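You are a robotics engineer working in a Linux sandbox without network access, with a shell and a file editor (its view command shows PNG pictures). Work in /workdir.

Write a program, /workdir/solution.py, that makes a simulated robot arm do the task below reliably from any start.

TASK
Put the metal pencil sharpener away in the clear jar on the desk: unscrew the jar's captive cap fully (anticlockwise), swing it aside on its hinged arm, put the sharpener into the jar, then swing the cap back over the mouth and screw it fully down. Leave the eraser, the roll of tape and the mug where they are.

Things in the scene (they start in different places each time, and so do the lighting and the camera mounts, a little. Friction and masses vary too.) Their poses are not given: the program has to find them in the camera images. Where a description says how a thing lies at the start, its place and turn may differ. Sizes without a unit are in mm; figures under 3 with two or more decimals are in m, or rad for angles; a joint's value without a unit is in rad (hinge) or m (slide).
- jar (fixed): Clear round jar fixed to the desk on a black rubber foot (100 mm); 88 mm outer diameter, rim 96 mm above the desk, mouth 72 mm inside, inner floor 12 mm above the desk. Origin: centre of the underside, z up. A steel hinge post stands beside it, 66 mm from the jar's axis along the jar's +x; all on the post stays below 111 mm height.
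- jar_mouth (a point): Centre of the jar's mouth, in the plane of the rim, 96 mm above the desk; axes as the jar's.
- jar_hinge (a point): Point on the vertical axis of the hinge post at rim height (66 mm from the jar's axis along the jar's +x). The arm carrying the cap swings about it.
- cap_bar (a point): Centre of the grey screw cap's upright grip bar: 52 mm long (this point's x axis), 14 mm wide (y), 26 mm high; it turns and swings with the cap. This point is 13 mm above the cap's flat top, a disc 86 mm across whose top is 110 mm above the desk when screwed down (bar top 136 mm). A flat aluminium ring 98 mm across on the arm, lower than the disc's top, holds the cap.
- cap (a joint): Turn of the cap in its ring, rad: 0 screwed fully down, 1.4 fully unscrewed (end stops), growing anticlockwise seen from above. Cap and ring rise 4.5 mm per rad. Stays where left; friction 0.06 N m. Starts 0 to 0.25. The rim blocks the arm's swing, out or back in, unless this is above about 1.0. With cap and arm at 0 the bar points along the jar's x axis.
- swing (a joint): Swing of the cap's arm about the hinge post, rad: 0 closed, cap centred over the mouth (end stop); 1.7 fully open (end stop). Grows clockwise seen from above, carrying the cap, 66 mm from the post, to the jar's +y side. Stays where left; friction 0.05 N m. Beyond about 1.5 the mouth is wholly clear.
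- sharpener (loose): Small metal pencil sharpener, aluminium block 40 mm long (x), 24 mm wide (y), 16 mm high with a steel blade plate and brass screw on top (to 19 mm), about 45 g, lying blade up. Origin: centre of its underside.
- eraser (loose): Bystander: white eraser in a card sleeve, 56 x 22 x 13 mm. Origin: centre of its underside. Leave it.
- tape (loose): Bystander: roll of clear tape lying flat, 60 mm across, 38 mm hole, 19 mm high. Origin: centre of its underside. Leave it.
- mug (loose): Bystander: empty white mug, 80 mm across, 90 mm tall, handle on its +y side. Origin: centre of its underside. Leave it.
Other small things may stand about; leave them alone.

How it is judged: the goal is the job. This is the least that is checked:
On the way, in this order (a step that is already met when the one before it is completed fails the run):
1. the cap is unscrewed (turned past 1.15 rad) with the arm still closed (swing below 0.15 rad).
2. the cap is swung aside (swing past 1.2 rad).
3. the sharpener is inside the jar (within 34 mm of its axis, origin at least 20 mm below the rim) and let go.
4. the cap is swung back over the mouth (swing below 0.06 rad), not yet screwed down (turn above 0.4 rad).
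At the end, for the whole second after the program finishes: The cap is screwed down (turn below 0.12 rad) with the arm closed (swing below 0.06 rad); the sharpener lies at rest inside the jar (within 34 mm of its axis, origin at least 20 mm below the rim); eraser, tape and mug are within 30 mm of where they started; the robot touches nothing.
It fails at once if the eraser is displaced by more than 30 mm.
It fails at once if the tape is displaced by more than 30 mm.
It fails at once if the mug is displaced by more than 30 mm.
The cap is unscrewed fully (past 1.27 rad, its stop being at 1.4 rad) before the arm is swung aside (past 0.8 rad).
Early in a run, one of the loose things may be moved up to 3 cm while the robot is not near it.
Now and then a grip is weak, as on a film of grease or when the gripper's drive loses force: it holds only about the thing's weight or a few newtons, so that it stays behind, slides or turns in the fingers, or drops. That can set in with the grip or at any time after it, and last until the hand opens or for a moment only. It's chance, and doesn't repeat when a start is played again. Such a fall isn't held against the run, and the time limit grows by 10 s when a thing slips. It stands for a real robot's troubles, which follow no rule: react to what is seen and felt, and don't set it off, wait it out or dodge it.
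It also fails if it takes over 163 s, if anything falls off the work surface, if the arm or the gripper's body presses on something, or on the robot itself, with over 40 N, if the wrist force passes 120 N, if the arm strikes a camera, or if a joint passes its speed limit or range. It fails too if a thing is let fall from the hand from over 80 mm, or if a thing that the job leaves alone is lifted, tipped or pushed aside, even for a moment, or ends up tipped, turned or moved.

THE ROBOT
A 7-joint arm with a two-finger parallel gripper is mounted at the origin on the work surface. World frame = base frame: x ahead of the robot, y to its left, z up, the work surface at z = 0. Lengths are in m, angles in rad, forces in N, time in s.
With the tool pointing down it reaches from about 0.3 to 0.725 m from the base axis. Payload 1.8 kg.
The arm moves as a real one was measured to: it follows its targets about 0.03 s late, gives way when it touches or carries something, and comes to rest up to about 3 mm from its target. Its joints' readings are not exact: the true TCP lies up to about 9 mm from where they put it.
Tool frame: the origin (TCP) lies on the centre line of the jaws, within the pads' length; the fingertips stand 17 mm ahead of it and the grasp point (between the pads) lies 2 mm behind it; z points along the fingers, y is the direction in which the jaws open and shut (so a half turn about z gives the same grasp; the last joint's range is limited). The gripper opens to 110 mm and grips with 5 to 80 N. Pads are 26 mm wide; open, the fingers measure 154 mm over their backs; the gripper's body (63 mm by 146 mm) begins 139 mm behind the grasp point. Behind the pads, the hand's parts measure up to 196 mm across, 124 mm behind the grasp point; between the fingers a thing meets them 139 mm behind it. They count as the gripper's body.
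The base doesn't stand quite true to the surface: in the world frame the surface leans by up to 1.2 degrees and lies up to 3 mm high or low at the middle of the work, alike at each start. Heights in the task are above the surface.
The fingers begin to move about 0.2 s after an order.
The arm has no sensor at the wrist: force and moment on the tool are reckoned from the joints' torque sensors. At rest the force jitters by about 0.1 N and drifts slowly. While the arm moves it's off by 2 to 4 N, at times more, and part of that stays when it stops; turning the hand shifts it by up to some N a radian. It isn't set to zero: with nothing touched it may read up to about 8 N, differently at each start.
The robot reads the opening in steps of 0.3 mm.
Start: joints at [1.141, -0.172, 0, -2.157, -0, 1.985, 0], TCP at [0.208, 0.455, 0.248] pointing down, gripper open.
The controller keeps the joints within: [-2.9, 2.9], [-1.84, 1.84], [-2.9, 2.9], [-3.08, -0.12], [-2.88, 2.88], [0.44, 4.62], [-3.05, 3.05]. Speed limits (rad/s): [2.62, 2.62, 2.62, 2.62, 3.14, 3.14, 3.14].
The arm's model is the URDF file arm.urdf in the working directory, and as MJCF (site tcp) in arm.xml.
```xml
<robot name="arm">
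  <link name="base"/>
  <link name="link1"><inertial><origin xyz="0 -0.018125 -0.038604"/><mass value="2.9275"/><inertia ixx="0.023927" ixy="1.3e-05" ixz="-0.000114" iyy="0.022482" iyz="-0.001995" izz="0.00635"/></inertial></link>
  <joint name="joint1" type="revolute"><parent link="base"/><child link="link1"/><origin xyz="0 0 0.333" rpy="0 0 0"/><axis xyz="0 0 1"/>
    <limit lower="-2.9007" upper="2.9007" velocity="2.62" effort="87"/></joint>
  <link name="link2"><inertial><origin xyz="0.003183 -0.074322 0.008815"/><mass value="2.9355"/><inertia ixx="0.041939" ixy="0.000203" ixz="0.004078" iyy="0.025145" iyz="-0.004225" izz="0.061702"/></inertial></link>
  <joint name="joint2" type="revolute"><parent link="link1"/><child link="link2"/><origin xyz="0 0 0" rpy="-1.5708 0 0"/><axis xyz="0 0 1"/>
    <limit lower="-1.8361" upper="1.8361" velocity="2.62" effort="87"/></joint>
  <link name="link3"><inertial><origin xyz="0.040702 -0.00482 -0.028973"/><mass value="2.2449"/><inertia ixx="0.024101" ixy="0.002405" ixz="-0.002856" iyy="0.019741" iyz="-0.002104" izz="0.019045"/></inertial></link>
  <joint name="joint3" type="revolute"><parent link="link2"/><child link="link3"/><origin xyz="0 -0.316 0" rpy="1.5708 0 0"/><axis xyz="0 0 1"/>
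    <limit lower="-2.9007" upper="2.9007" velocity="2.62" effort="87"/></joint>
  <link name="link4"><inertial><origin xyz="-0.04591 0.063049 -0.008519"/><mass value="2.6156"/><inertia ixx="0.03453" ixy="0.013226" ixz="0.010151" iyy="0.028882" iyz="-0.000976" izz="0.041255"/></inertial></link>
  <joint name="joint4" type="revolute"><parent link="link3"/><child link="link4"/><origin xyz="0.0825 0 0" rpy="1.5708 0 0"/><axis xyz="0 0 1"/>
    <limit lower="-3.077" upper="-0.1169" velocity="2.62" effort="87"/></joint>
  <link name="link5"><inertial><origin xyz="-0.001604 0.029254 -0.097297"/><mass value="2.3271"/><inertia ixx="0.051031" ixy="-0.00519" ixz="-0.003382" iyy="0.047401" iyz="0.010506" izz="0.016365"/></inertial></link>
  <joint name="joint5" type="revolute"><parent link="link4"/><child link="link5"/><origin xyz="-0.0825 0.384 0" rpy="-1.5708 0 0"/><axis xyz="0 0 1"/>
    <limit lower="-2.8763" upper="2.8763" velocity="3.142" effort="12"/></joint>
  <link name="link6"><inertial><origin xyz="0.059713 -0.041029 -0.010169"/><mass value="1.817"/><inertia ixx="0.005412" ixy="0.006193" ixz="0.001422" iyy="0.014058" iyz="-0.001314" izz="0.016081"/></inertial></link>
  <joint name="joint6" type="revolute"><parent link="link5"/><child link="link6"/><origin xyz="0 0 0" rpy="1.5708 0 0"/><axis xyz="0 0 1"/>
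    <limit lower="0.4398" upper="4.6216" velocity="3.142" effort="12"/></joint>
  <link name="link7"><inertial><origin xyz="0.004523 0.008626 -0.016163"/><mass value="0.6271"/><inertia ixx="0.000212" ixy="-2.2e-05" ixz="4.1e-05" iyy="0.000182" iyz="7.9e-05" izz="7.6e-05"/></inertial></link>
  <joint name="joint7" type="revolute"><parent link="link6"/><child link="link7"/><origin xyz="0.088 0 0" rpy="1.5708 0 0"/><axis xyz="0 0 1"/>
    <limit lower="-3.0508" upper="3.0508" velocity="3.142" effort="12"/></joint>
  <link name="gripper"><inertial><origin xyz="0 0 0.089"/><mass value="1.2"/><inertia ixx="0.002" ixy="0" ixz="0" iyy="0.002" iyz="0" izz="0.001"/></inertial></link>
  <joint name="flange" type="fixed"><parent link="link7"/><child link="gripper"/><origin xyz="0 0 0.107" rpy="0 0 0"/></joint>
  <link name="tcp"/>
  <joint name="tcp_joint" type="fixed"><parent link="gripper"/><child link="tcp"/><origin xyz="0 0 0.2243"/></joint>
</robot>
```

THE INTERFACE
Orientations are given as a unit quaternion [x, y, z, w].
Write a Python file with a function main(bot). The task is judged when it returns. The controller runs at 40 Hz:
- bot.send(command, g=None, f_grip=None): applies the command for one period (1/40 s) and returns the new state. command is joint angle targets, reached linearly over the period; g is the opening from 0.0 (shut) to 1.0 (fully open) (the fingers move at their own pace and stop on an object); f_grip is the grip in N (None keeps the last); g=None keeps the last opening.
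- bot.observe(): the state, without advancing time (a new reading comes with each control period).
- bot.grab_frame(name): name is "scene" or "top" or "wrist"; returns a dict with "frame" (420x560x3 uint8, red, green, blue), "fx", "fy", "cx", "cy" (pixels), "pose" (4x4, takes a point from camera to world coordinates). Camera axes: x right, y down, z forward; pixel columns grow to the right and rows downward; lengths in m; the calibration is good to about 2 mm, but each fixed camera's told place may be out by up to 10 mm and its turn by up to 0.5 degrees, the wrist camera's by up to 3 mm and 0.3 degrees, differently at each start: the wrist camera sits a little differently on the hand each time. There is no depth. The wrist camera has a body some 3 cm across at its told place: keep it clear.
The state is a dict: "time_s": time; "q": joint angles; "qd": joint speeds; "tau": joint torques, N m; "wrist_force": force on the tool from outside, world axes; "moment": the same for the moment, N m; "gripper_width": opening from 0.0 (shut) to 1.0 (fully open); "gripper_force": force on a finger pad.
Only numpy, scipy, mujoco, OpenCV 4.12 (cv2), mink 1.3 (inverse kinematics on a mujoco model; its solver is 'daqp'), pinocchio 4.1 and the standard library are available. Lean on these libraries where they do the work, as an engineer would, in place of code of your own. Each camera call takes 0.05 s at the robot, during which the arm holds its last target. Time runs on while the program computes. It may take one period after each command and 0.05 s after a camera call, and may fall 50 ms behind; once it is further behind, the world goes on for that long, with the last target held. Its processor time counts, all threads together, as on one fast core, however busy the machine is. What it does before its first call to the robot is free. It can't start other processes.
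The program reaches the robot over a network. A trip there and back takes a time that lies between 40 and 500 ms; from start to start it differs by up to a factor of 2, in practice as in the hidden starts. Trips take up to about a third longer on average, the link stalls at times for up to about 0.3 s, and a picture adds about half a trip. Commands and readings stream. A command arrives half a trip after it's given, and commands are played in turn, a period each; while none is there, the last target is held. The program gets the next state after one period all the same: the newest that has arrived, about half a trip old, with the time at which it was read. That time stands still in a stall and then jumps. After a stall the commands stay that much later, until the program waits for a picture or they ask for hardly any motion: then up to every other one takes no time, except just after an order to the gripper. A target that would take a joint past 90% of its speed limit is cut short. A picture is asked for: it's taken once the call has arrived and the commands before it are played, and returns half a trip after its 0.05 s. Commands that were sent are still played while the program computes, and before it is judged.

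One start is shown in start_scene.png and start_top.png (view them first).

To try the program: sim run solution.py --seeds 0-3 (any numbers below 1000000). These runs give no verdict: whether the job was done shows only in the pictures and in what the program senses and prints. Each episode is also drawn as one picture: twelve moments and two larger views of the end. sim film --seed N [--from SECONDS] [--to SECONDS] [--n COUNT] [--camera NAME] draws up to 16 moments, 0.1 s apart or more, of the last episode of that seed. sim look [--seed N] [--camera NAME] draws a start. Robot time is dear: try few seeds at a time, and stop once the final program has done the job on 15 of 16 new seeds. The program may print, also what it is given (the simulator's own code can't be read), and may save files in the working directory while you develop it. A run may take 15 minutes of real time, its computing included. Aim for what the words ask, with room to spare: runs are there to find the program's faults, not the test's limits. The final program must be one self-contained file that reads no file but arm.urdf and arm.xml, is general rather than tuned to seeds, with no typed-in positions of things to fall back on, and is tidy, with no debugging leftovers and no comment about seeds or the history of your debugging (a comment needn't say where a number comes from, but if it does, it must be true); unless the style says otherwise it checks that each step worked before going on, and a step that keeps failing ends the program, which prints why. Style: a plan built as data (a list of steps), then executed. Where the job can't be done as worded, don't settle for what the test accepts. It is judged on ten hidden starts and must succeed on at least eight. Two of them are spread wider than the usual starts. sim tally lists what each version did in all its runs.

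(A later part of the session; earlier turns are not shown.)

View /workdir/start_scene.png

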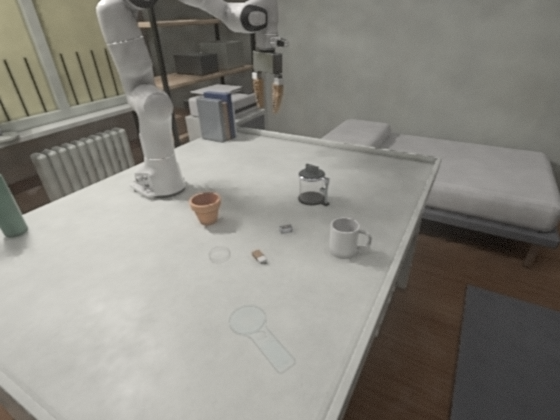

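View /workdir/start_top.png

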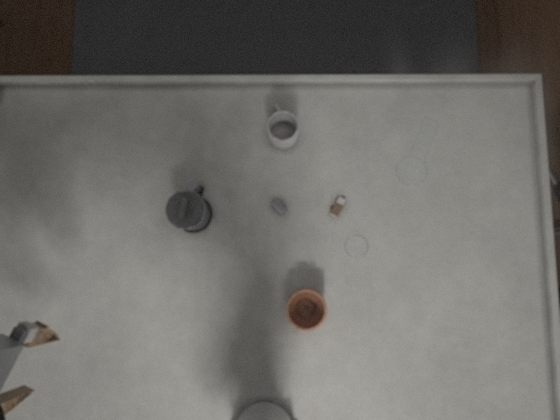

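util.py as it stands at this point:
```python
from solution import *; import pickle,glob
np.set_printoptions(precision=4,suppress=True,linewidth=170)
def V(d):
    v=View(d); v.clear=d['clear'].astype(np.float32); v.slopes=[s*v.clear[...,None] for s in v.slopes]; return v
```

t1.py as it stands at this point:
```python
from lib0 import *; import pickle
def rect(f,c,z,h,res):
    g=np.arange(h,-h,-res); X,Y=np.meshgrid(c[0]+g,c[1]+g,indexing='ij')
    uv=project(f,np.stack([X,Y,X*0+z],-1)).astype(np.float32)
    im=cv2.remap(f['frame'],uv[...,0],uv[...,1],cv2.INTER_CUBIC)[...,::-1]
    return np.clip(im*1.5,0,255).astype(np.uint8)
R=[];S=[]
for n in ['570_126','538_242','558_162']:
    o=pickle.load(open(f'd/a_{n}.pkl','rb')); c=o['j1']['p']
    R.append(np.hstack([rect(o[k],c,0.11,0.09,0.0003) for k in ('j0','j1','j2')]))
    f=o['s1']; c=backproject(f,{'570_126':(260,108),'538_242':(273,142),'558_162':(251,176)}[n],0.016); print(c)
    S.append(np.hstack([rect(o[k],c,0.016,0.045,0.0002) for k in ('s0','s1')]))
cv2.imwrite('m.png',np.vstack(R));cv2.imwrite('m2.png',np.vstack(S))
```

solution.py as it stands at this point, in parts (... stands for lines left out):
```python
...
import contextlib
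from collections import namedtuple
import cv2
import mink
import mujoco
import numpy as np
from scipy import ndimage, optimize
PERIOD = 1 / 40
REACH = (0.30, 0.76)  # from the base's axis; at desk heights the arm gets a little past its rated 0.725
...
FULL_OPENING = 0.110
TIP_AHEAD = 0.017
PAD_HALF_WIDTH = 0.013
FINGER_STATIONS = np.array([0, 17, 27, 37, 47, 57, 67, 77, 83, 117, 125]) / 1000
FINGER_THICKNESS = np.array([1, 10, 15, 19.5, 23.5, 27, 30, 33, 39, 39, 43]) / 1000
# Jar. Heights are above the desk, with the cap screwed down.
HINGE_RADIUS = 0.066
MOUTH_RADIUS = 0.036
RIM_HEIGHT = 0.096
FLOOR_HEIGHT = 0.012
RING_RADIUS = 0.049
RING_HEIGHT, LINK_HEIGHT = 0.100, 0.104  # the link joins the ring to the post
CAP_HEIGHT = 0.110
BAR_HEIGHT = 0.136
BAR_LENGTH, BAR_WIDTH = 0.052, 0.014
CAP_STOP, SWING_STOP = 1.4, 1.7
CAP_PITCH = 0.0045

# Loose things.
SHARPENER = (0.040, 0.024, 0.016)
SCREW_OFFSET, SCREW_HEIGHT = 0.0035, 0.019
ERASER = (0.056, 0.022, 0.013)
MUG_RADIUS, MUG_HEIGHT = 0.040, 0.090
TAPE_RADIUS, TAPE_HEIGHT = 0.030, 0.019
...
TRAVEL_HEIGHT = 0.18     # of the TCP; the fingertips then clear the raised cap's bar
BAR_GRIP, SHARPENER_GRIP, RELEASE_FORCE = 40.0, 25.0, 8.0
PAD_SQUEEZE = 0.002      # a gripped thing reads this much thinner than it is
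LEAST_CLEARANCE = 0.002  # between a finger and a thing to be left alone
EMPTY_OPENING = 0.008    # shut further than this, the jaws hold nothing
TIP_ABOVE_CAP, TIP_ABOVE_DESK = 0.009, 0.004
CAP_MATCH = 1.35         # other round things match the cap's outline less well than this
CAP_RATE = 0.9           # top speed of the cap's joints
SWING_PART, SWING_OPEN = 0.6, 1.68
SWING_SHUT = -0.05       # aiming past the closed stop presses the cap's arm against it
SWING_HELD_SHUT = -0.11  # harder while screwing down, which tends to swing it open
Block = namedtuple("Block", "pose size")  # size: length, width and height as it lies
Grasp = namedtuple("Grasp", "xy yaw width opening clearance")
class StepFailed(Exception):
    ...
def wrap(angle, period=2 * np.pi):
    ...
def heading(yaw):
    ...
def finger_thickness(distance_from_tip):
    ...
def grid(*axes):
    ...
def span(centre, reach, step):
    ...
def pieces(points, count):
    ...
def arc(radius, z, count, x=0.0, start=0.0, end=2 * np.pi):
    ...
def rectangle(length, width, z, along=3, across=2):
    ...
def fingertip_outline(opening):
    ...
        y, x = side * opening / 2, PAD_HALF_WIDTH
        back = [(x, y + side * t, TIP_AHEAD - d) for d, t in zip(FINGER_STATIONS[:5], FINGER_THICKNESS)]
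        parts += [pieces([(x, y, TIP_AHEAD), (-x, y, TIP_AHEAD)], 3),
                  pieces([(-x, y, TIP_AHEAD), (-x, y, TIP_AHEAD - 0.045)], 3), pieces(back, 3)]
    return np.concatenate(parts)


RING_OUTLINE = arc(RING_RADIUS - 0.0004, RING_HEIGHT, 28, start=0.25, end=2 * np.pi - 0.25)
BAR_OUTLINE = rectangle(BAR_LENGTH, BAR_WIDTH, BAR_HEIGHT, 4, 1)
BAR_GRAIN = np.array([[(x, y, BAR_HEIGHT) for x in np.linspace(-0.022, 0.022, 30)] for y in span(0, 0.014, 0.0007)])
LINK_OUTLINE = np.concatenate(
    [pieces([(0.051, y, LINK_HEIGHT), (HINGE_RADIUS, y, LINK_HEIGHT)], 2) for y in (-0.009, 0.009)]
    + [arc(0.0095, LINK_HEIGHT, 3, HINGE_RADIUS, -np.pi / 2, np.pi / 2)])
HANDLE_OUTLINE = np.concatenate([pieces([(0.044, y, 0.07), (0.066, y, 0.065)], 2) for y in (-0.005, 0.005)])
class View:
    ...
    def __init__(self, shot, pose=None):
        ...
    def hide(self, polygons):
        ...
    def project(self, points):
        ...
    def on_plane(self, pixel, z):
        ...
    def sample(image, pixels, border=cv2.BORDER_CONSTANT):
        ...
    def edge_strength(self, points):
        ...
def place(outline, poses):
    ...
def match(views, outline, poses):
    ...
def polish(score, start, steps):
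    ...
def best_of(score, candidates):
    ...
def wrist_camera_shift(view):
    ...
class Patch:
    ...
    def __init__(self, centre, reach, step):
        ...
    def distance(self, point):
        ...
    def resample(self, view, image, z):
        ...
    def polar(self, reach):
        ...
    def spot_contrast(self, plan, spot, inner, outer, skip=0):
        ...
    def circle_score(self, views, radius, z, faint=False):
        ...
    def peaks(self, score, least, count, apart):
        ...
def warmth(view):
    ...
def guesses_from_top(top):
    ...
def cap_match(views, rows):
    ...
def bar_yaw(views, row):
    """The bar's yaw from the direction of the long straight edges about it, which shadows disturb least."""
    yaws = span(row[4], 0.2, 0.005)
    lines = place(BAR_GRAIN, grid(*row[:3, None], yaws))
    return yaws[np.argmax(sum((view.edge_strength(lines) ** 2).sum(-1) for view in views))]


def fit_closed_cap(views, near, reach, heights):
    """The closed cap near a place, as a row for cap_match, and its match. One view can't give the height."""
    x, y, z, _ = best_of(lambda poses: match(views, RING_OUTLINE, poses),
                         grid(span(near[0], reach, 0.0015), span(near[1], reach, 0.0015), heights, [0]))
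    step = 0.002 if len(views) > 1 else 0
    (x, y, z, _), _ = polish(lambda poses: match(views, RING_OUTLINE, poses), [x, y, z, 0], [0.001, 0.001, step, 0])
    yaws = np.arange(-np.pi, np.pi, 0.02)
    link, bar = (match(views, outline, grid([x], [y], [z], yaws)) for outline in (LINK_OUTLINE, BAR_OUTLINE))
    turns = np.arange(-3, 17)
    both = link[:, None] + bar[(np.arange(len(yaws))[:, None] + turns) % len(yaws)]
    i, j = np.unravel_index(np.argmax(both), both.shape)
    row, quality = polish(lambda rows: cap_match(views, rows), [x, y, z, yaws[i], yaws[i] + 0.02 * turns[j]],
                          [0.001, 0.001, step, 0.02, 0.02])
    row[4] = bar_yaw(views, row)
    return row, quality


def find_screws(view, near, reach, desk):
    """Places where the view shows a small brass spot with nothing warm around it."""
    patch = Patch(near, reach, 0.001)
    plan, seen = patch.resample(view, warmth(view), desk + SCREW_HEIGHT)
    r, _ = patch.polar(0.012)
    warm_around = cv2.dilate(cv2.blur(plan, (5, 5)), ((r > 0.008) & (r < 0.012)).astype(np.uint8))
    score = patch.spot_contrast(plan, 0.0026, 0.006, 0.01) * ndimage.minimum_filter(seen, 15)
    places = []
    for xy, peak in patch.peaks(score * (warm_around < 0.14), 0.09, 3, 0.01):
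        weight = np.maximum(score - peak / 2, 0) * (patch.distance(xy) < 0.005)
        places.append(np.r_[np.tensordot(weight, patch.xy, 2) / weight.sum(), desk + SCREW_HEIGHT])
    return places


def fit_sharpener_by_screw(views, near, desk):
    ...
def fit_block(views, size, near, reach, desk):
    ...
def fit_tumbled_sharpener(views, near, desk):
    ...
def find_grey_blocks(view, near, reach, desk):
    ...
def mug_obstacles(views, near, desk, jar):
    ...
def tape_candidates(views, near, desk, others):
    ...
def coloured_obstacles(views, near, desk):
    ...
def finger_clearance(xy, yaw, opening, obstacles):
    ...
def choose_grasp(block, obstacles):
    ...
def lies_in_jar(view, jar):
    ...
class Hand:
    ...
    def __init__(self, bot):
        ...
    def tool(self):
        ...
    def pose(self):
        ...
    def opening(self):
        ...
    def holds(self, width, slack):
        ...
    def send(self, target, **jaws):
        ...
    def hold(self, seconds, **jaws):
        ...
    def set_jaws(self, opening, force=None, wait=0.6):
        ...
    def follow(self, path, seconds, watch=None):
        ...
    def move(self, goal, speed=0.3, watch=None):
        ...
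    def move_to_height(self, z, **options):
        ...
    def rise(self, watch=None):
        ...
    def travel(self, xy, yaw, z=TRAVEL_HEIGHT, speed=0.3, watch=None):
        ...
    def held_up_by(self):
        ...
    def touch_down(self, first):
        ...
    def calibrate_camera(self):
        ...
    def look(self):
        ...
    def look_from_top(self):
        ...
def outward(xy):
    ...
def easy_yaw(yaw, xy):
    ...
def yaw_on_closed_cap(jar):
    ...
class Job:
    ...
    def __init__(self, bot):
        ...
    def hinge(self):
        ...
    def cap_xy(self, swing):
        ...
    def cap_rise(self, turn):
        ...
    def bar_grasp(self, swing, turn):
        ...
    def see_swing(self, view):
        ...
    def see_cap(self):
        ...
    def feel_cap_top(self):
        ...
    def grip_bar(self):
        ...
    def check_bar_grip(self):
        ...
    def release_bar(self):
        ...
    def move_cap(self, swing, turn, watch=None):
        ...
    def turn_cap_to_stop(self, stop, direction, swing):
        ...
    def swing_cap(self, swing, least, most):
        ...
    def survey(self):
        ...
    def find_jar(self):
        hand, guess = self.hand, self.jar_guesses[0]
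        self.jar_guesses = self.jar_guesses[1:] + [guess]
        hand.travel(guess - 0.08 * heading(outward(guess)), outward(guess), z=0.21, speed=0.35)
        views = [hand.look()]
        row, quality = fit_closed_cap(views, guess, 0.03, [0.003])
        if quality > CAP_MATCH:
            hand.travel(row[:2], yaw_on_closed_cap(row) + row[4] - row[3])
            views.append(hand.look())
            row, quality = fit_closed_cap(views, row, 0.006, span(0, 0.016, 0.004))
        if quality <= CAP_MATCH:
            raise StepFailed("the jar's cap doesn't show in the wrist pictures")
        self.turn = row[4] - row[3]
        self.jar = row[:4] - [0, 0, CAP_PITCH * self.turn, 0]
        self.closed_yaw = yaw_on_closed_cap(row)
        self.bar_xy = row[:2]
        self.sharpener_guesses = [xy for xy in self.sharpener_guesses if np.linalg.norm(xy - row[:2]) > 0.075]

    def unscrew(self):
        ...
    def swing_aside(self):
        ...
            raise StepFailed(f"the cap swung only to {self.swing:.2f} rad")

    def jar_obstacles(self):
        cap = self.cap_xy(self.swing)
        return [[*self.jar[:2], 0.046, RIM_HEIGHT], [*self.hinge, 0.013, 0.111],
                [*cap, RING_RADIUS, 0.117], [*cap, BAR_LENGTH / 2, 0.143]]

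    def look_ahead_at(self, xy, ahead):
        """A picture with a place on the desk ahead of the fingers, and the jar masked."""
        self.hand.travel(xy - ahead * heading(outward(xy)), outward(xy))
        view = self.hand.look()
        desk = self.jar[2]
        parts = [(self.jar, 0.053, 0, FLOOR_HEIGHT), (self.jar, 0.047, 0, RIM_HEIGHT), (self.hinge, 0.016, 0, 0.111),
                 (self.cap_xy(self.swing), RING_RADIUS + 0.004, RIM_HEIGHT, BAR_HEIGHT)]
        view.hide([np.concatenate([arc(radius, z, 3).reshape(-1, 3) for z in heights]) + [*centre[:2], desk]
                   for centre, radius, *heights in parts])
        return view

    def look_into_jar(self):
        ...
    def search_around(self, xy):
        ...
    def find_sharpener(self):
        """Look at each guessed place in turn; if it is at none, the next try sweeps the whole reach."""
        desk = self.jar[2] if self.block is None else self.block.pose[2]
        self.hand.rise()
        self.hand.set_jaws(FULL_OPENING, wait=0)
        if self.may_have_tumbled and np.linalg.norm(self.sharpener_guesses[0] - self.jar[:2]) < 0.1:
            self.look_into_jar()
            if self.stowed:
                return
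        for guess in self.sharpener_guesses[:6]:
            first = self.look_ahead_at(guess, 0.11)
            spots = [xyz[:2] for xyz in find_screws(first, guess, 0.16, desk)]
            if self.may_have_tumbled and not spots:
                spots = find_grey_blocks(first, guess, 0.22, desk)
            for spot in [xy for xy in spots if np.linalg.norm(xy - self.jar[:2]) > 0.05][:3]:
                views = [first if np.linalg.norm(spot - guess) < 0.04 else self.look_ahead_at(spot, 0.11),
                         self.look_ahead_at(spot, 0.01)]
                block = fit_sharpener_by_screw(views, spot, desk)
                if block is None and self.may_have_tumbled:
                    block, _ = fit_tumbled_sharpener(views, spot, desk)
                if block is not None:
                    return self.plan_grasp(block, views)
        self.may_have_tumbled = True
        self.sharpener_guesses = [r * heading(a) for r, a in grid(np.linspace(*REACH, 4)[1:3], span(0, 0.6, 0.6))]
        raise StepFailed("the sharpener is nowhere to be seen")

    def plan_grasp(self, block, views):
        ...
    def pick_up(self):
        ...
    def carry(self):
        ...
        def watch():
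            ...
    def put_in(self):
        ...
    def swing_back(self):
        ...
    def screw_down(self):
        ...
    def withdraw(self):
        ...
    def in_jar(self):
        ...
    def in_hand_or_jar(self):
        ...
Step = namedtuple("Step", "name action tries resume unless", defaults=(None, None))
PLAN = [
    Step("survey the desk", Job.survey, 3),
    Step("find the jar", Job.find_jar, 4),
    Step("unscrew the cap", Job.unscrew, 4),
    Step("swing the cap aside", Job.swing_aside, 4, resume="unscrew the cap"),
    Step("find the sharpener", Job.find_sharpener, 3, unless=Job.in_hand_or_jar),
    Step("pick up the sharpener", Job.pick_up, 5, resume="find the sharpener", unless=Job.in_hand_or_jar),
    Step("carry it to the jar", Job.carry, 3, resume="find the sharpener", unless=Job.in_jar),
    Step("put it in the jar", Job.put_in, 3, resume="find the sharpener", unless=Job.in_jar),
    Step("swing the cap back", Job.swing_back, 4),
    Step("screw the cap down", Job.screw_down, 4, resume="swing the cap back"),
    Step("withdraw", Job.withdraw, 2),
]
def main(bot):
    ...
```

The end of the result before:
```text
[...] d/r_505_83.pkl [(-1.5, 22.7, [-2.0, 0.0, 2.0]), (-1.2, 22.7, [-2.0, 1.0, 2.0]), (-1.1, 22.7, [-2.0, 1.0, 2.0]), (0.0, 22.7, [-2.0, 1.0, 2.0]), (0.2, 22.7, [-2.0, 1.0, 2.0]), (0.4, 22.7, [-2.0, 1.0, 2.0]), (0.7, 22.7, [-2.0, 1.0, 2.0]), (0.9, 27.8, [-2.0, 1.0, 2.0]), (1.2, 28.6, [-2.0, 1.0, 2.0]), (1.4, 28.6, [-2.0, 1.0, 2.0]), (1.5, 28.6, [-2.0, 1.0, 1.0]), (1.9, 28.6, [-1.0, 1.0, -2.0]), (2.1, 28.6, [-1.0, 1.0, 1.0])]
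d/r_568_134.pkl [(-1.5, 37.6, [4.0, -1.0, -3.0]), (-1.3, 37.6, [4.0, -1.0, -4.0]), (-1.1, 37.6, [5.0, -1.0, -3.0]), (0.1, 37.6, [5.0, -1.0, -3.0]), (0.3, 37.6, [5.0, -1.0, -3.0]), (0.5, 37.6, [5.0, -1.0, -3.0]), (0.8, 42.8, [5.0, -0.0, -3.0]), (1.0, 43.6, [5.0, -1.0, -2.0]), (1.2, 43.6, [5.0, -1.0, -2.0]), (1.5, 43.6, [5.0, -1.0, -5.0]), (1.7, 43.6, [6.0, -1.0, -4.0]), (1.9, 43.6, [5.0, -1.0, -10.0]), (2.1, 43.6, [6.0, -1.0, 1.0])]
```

```bash
cd /workdir; cat > t16.py <<'E'
from util import *
def draw(v,P,c,z=3,h=90):
    u=v.project(c).astype(int); x0,y0=u-h
    im=cv2.warpAffine(v.rgb[...,::-1],np.array([[z,0,-x0*z],[0,z,-y0*z]],float),(2*h*z,2*h*z),flags=cv2.INTER_CUBIC)
    im=np.clip(im*1.4,0,255).astype(np.uint8)
    for p in v.project(P.reshape(-1,3))[::2]: cv2.circle(im,tuple(((p-(x0,y0))*z).round().astype(int).tolist()),1,(0,0,255),-1)
    return im
R=[]
for fn in sorted(glob.glob('d/r_*')):
    L=pickle.load(open(fn,'rb')); vs=[V(d) for d in L['views'][:2]]; j=L['jar']
    r,q=fit_closed_cap(vs,j,.006,span(0,.016,.004)); r=r[None]
    print(fn,r,q,[[match([v],O,p)[0].round(2) for O,p in((RING_OUTLINE,r[:,:4]),(LINK_OUTLINE,r[:,:4]),(BAR_OUTLINE,r[:,[0,1,2,4]]))] for v in vs])
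    P=np.concatenate([place(RING_OUTLINE,r[:,:4]),place(LINK_OUTLINE,r[:,:4]),place(BAR_OUTLINE,r[:,[0,1,2,4]])],1)
    R.append(np.vstack([draw(v,P,r[0,:3]+[.01,0,.11]) for v in vs]))
cv2.imwrite('m.png',np.hstack(R))
E
python t16.py; sim film --seed 2001 --from 4 --to 10 --n 4 --camera wrist
```

View /workdir/m.png

View /workdir/pics/part_5_2001.png

```text
d/r_443_22.pkl [[ 0.4432  0.0228 -0.0069  0.3801  0.368 ]] 1.6909167766571045 [[np.float32(1.45), np.float32(1.32), np.float32(1.58)], [np.float32(2.13), np.float32(2.19), np.float32(1.27)]]
d/r_505_83.pkl [[ 0.5052  0.0838  0.0075 -0.0246  0.1992]] 1.5970561504364014 [[np.float32(1.79), np.float32(1.54), np.float32(0.7)], [np.float32(1.94), np.float32(1.7), np.float32(1.21)]]
d/r_568_134.pkl [[ 0.567   0.1381 -0.0035 -0.4831 -0.2197]] 1.6376476287841797 [[np.float32(1.66), np.float32(1.42), np.float32(0.85)], [np.float32(2.03), np.float32(1.82), np.float32(0.72)]]
picture: /workdir/pics/part_5_2001.png
```

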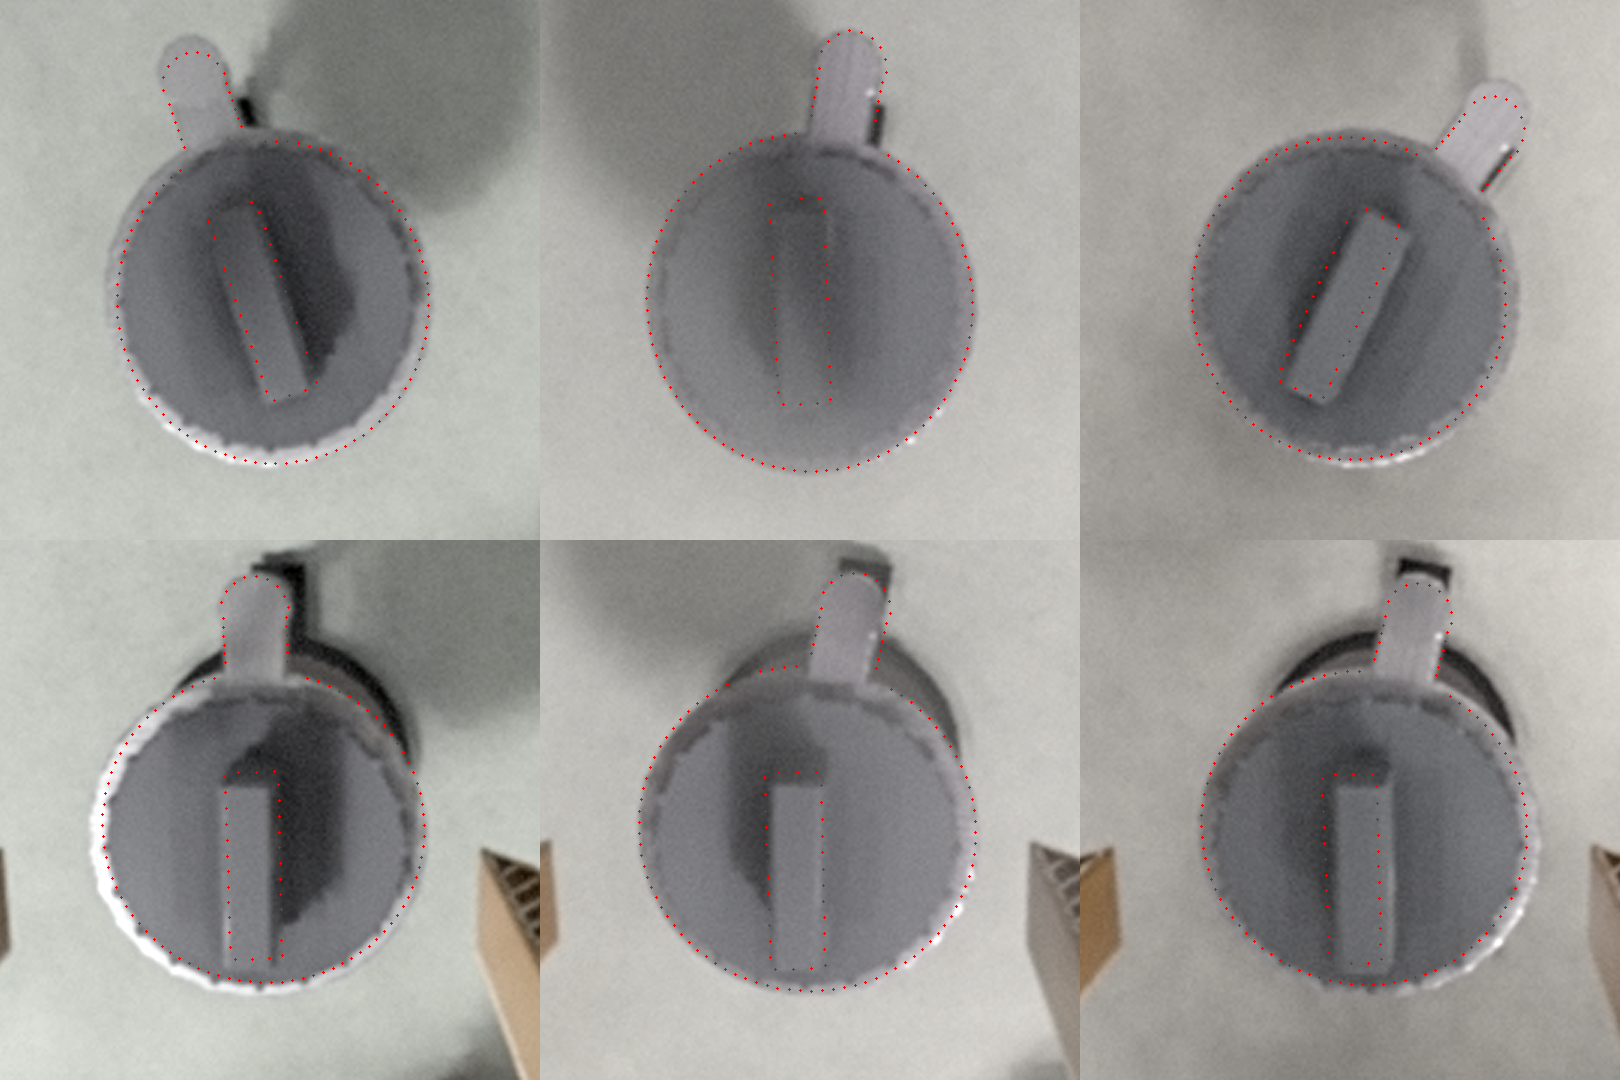

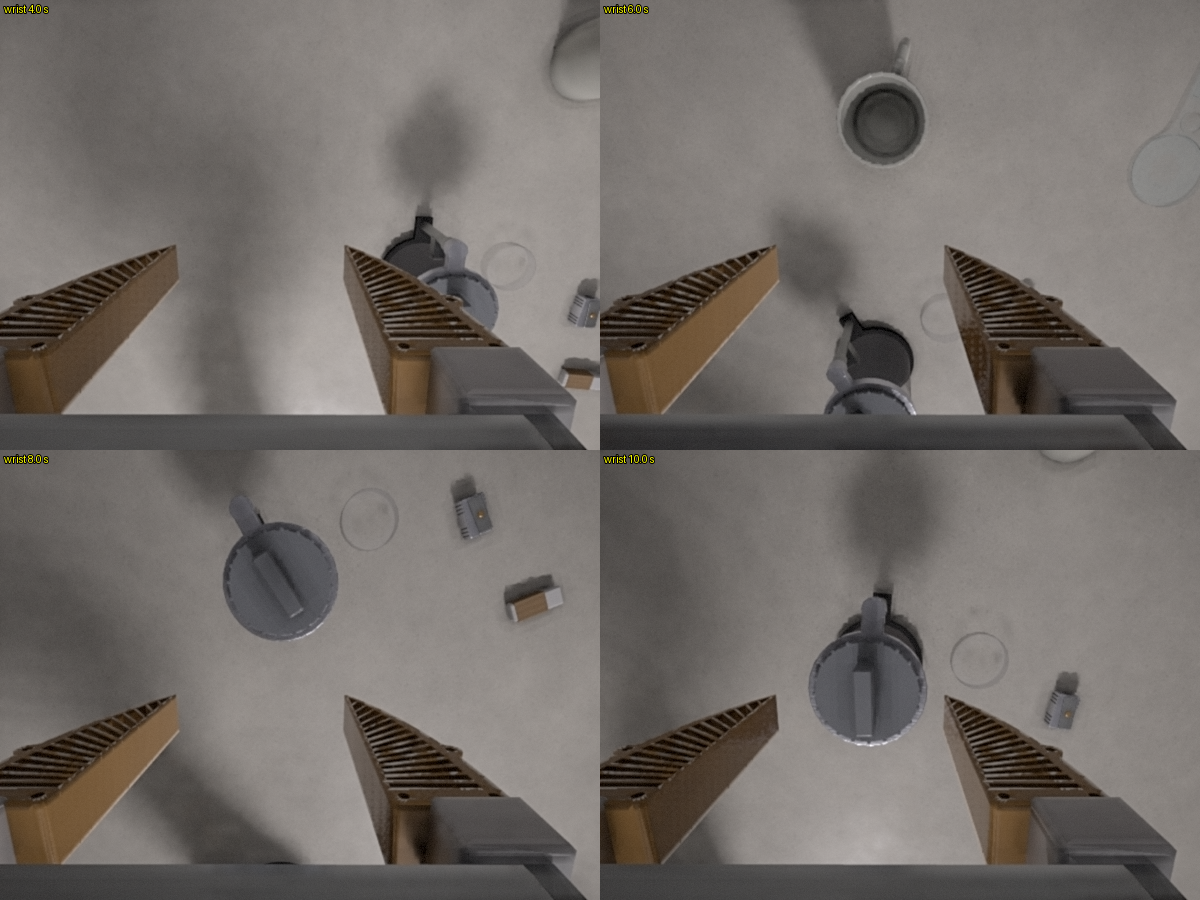

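```bash
cd /workdir; python - <<'E'
exec(open('ed.py').read())
rep("RING_OUTLINE = arc(RING_RADIUS - 0.0004, RING_HEIGHT, 28, start=0.25, end=2 * np.pi - 0.25)","""RING_OUTLINE = np.concatenate([arc(RING_RADIUS - 0.0004, RING_HEIGHT, 28, start=0.25, end=2 * np.pi - 0.25),
                               arc(CAP_RADIUS, CAP_HEIGHT, 14)])""")
rep("CAP_HEIGHT = 0.110","CAP_RADIUS, CAP_HEIGHT = 0.043, 0.110")
between("def fit_closed_cap(","def find_screws",'''def fit_closed_cap(views, near, reach, heights):
    """The closed cap near a place, as a row for cap_match, and its match. One view can't give the height."""
    poses = grid(span(near[0], reach, 0.0015), span(near[1], reach, 0.0015), heights, [0])
    poses = poses[np.argsort(-match(views, RING_OUTLINE, poses))[:40]]
    yaws, turns = np.arange(-np.pi, np.pi, 0.03), np.arange(-2, 12)
    starts = []
    for pose in poses:
        link, bar = (match(views, outline, grid(*pose[:3, None], yaws)) for outline in (LINK_OUTLINE, BAR_OUTLINE))
        both = link[:, None] + bar[(np.arange(len(yaws))[:, None] + turns) % len(yaws)]
        i, j = np.unravel_index(np.argmax(both), both.shape)
        starts.append([*pose[:3], yaws[i], yaws[i] + 0.03 * turns[j]])
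    starts, score = np.array(starts), lambda rows: cap_match(views, rows)
    steps = [0.001, 0.001, 0.002 if len(views) > 1 else 0, 0.02, 0.02]
    row, quality = max((polish(score, start, steps) for start in starts[np.argsort(-score(starts))[:3]]),
                       key=lambda fit: fit[1])
    row[4] = bar_yaw(views, row)
    return row, quality


''')
rep("row, 0.006, span(0, 0.016, 0.004))","row, 0.006, span(0, 0.018, 0.003))")
save()
E
cat > t17.py <<'E'
from util import *; import time,solution
sets=[]
for fn in sorted(glob.glob('d/r_*')):
    L=pickle.load(open(fn,'rb')); sets.append(([V(d) for d in L['views'][:2]],L['jar'],L))
o=pickle.load(open(glob.glob('d/b_*')[0],'rb')); M=np.linalg.inv(o['j1']['T'])@o['j1']['pose']
def cal(o,ks):
    s=wrist_camera_shift(View(o[ks[0]],M))[0]; M2=M.copy(); M2[:3,3]+=s
    return [View(o[k],o[k]['pose']@np.linalg.inv(M)@M2) for k in ks]
sets.append((cal(o,('j0','j1')),o['fit'],None))
for n,c in zip(['570_126','538_242','558_162'],[(.569,.134),(.554,.2525),(.5533,.1775)]):
    sets.append((cal(pickle.load(open(f'd/a_{n}.pkl','rb')),('j0','j2')),np.array(c),None))
for vs,j,L in sets:
    t=time.time(); r1,q1=fit_closed_cap(vs[:1],j[:2]+[.007,-.011],.03,[.003]); print(r1,round(q1,2))
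    for d in (0,.001):
        r,q=fit_closed_cap(vs,r1+d,.006,span(0,.018,.003)); print('    ',r,round(q,2),'zerr %.4f'%(r[2]-.0045*(r[4]-r[3])-(0.0046+0.026*(r[0]-0.504))),round(time.time()-t,1))
    if L:
        job=Job.__new__(Job); job.jar=r[:4]-[0,0,.0045*(r[4]-r[3]),0]; out=[]
        for d in L['views'][1:]:
            if d['who'] in('swing_cap','see_cap','find_jar'):
                job.turn=np.clip(d['target'][3]-j[3],0,1.4) if np.linalg.norm(d['target'][:2]-j[:2])<.02 else 1.4; out.append((d['who'][:3],round(float(job.see_swing(V(d))),3)))
        print('      ',out)
L=sets[2][2]; ks=[d for d in L['views'] if d['who']=='look_ahead_at']
print('mug',fit_closed_cap([V(ks[-1])],(.784,-.113),.03,[.003])[1],fit_closed_cap([V(d) for d in ks[-2:]],(.784,-.113),.012,span(0,.018,.003))[1])
v=View(pickle.load(open('d/a_538_242.pkl','rb'))['s0']); print('pot',fit_closed_cap([v],(.31,-.11),.03,[.003])[1])
E
python t17.py
```

```text
[0.4438 0.024  0.003  0.339  0.3654] 1.61
     [0.445  0.0237 0.0008 0.3538 0.3685] 1.79 zerr -0.0024 1.4
     [0.4447 0.0245 0.0003 0.3398 0.3652] 1.8 zerr -0.0029 2.3
       [('fin', 0.0), ('swi', 0.54), ('see', 1.58), ('swi', 0.115), ('see', -0.01)]
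[ 0.5064  0.0834  0.003  -0.0124  0.1923] 1.28
     [ 0.5052  0.0837  0.0078 -0.0237  0.1967] 1.5 zerr 0.0022 1.6
     [ 0.5056  0.0837  0.0087 -0.0224  0.1943] 1.49 zerr 0.0031 2.6
       [('fin', 0.005), ('swi', 0.53), ('see', 1.635), ('swi', 0.025), ('see', -0.005)]
[ 0.5689  0.1345  0.003  -0.4479 -0.2293] 1.71
     [ 0.5688  0.1341  0.0039 -0.4432 -0.2251] 1.79 zerr -0.0033 1.8
     [ 0.5689  0.134   0.0044 -0.4429 -0.2238] 1.79 zerr -0.0029 2.9
       [('fin', 0.015), ('swi', 0.53), ('see', 1.595), ('swi', 0.115), ('see', 0.02)]
[0.5552 0.1378 0.003  0.0977 0.0924] 1.47
     [0.557  0.1378 0.0093 0.0713 0.0832] 1.62 zerr 0.0033 1.9
     [0.557  0.1378 0.0093 0.0708 0.0782] 1.61 zerr 0.0033 3.0
[ 0.5689  0.1342  0.003  -0.4516 -0.237 ] 1.69
     [ 0.5688  0.1345  0.0062 -0.4553 -0.2324] 1.71 zerr -0.0011 1.6
     [ 0.5688  0.1344  0.0061 -0.4547 -0.2376] 1.71 zerr -0.0011 2.7
[0.5537 0.2541 0.003  0.3915 0.487 ] 1.91
     [0.5534 0.2533 0.0068 0.3885 0.4832] 1.81 zerr 0.0005 1.8
     [0.5534 0.2533 0.0069 0.389  0.4797] 1.81 zerr 0.0006 2.8
[ 0.5533  0.1765  0.003  -0.359  -0.1956] 1.95
     [ 0.5535  0.1767  0.0052 -0.3592 -0.1902] 1.82 zerr -0.0014 1.4
     [ 0.5535  0.1766  0.0052 -0.3585 -0.194 ] 1.82 zerr -0.0014 2.2
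mug 1.017041563987732 0.850324273109436
pot 1.5323878526687622
```

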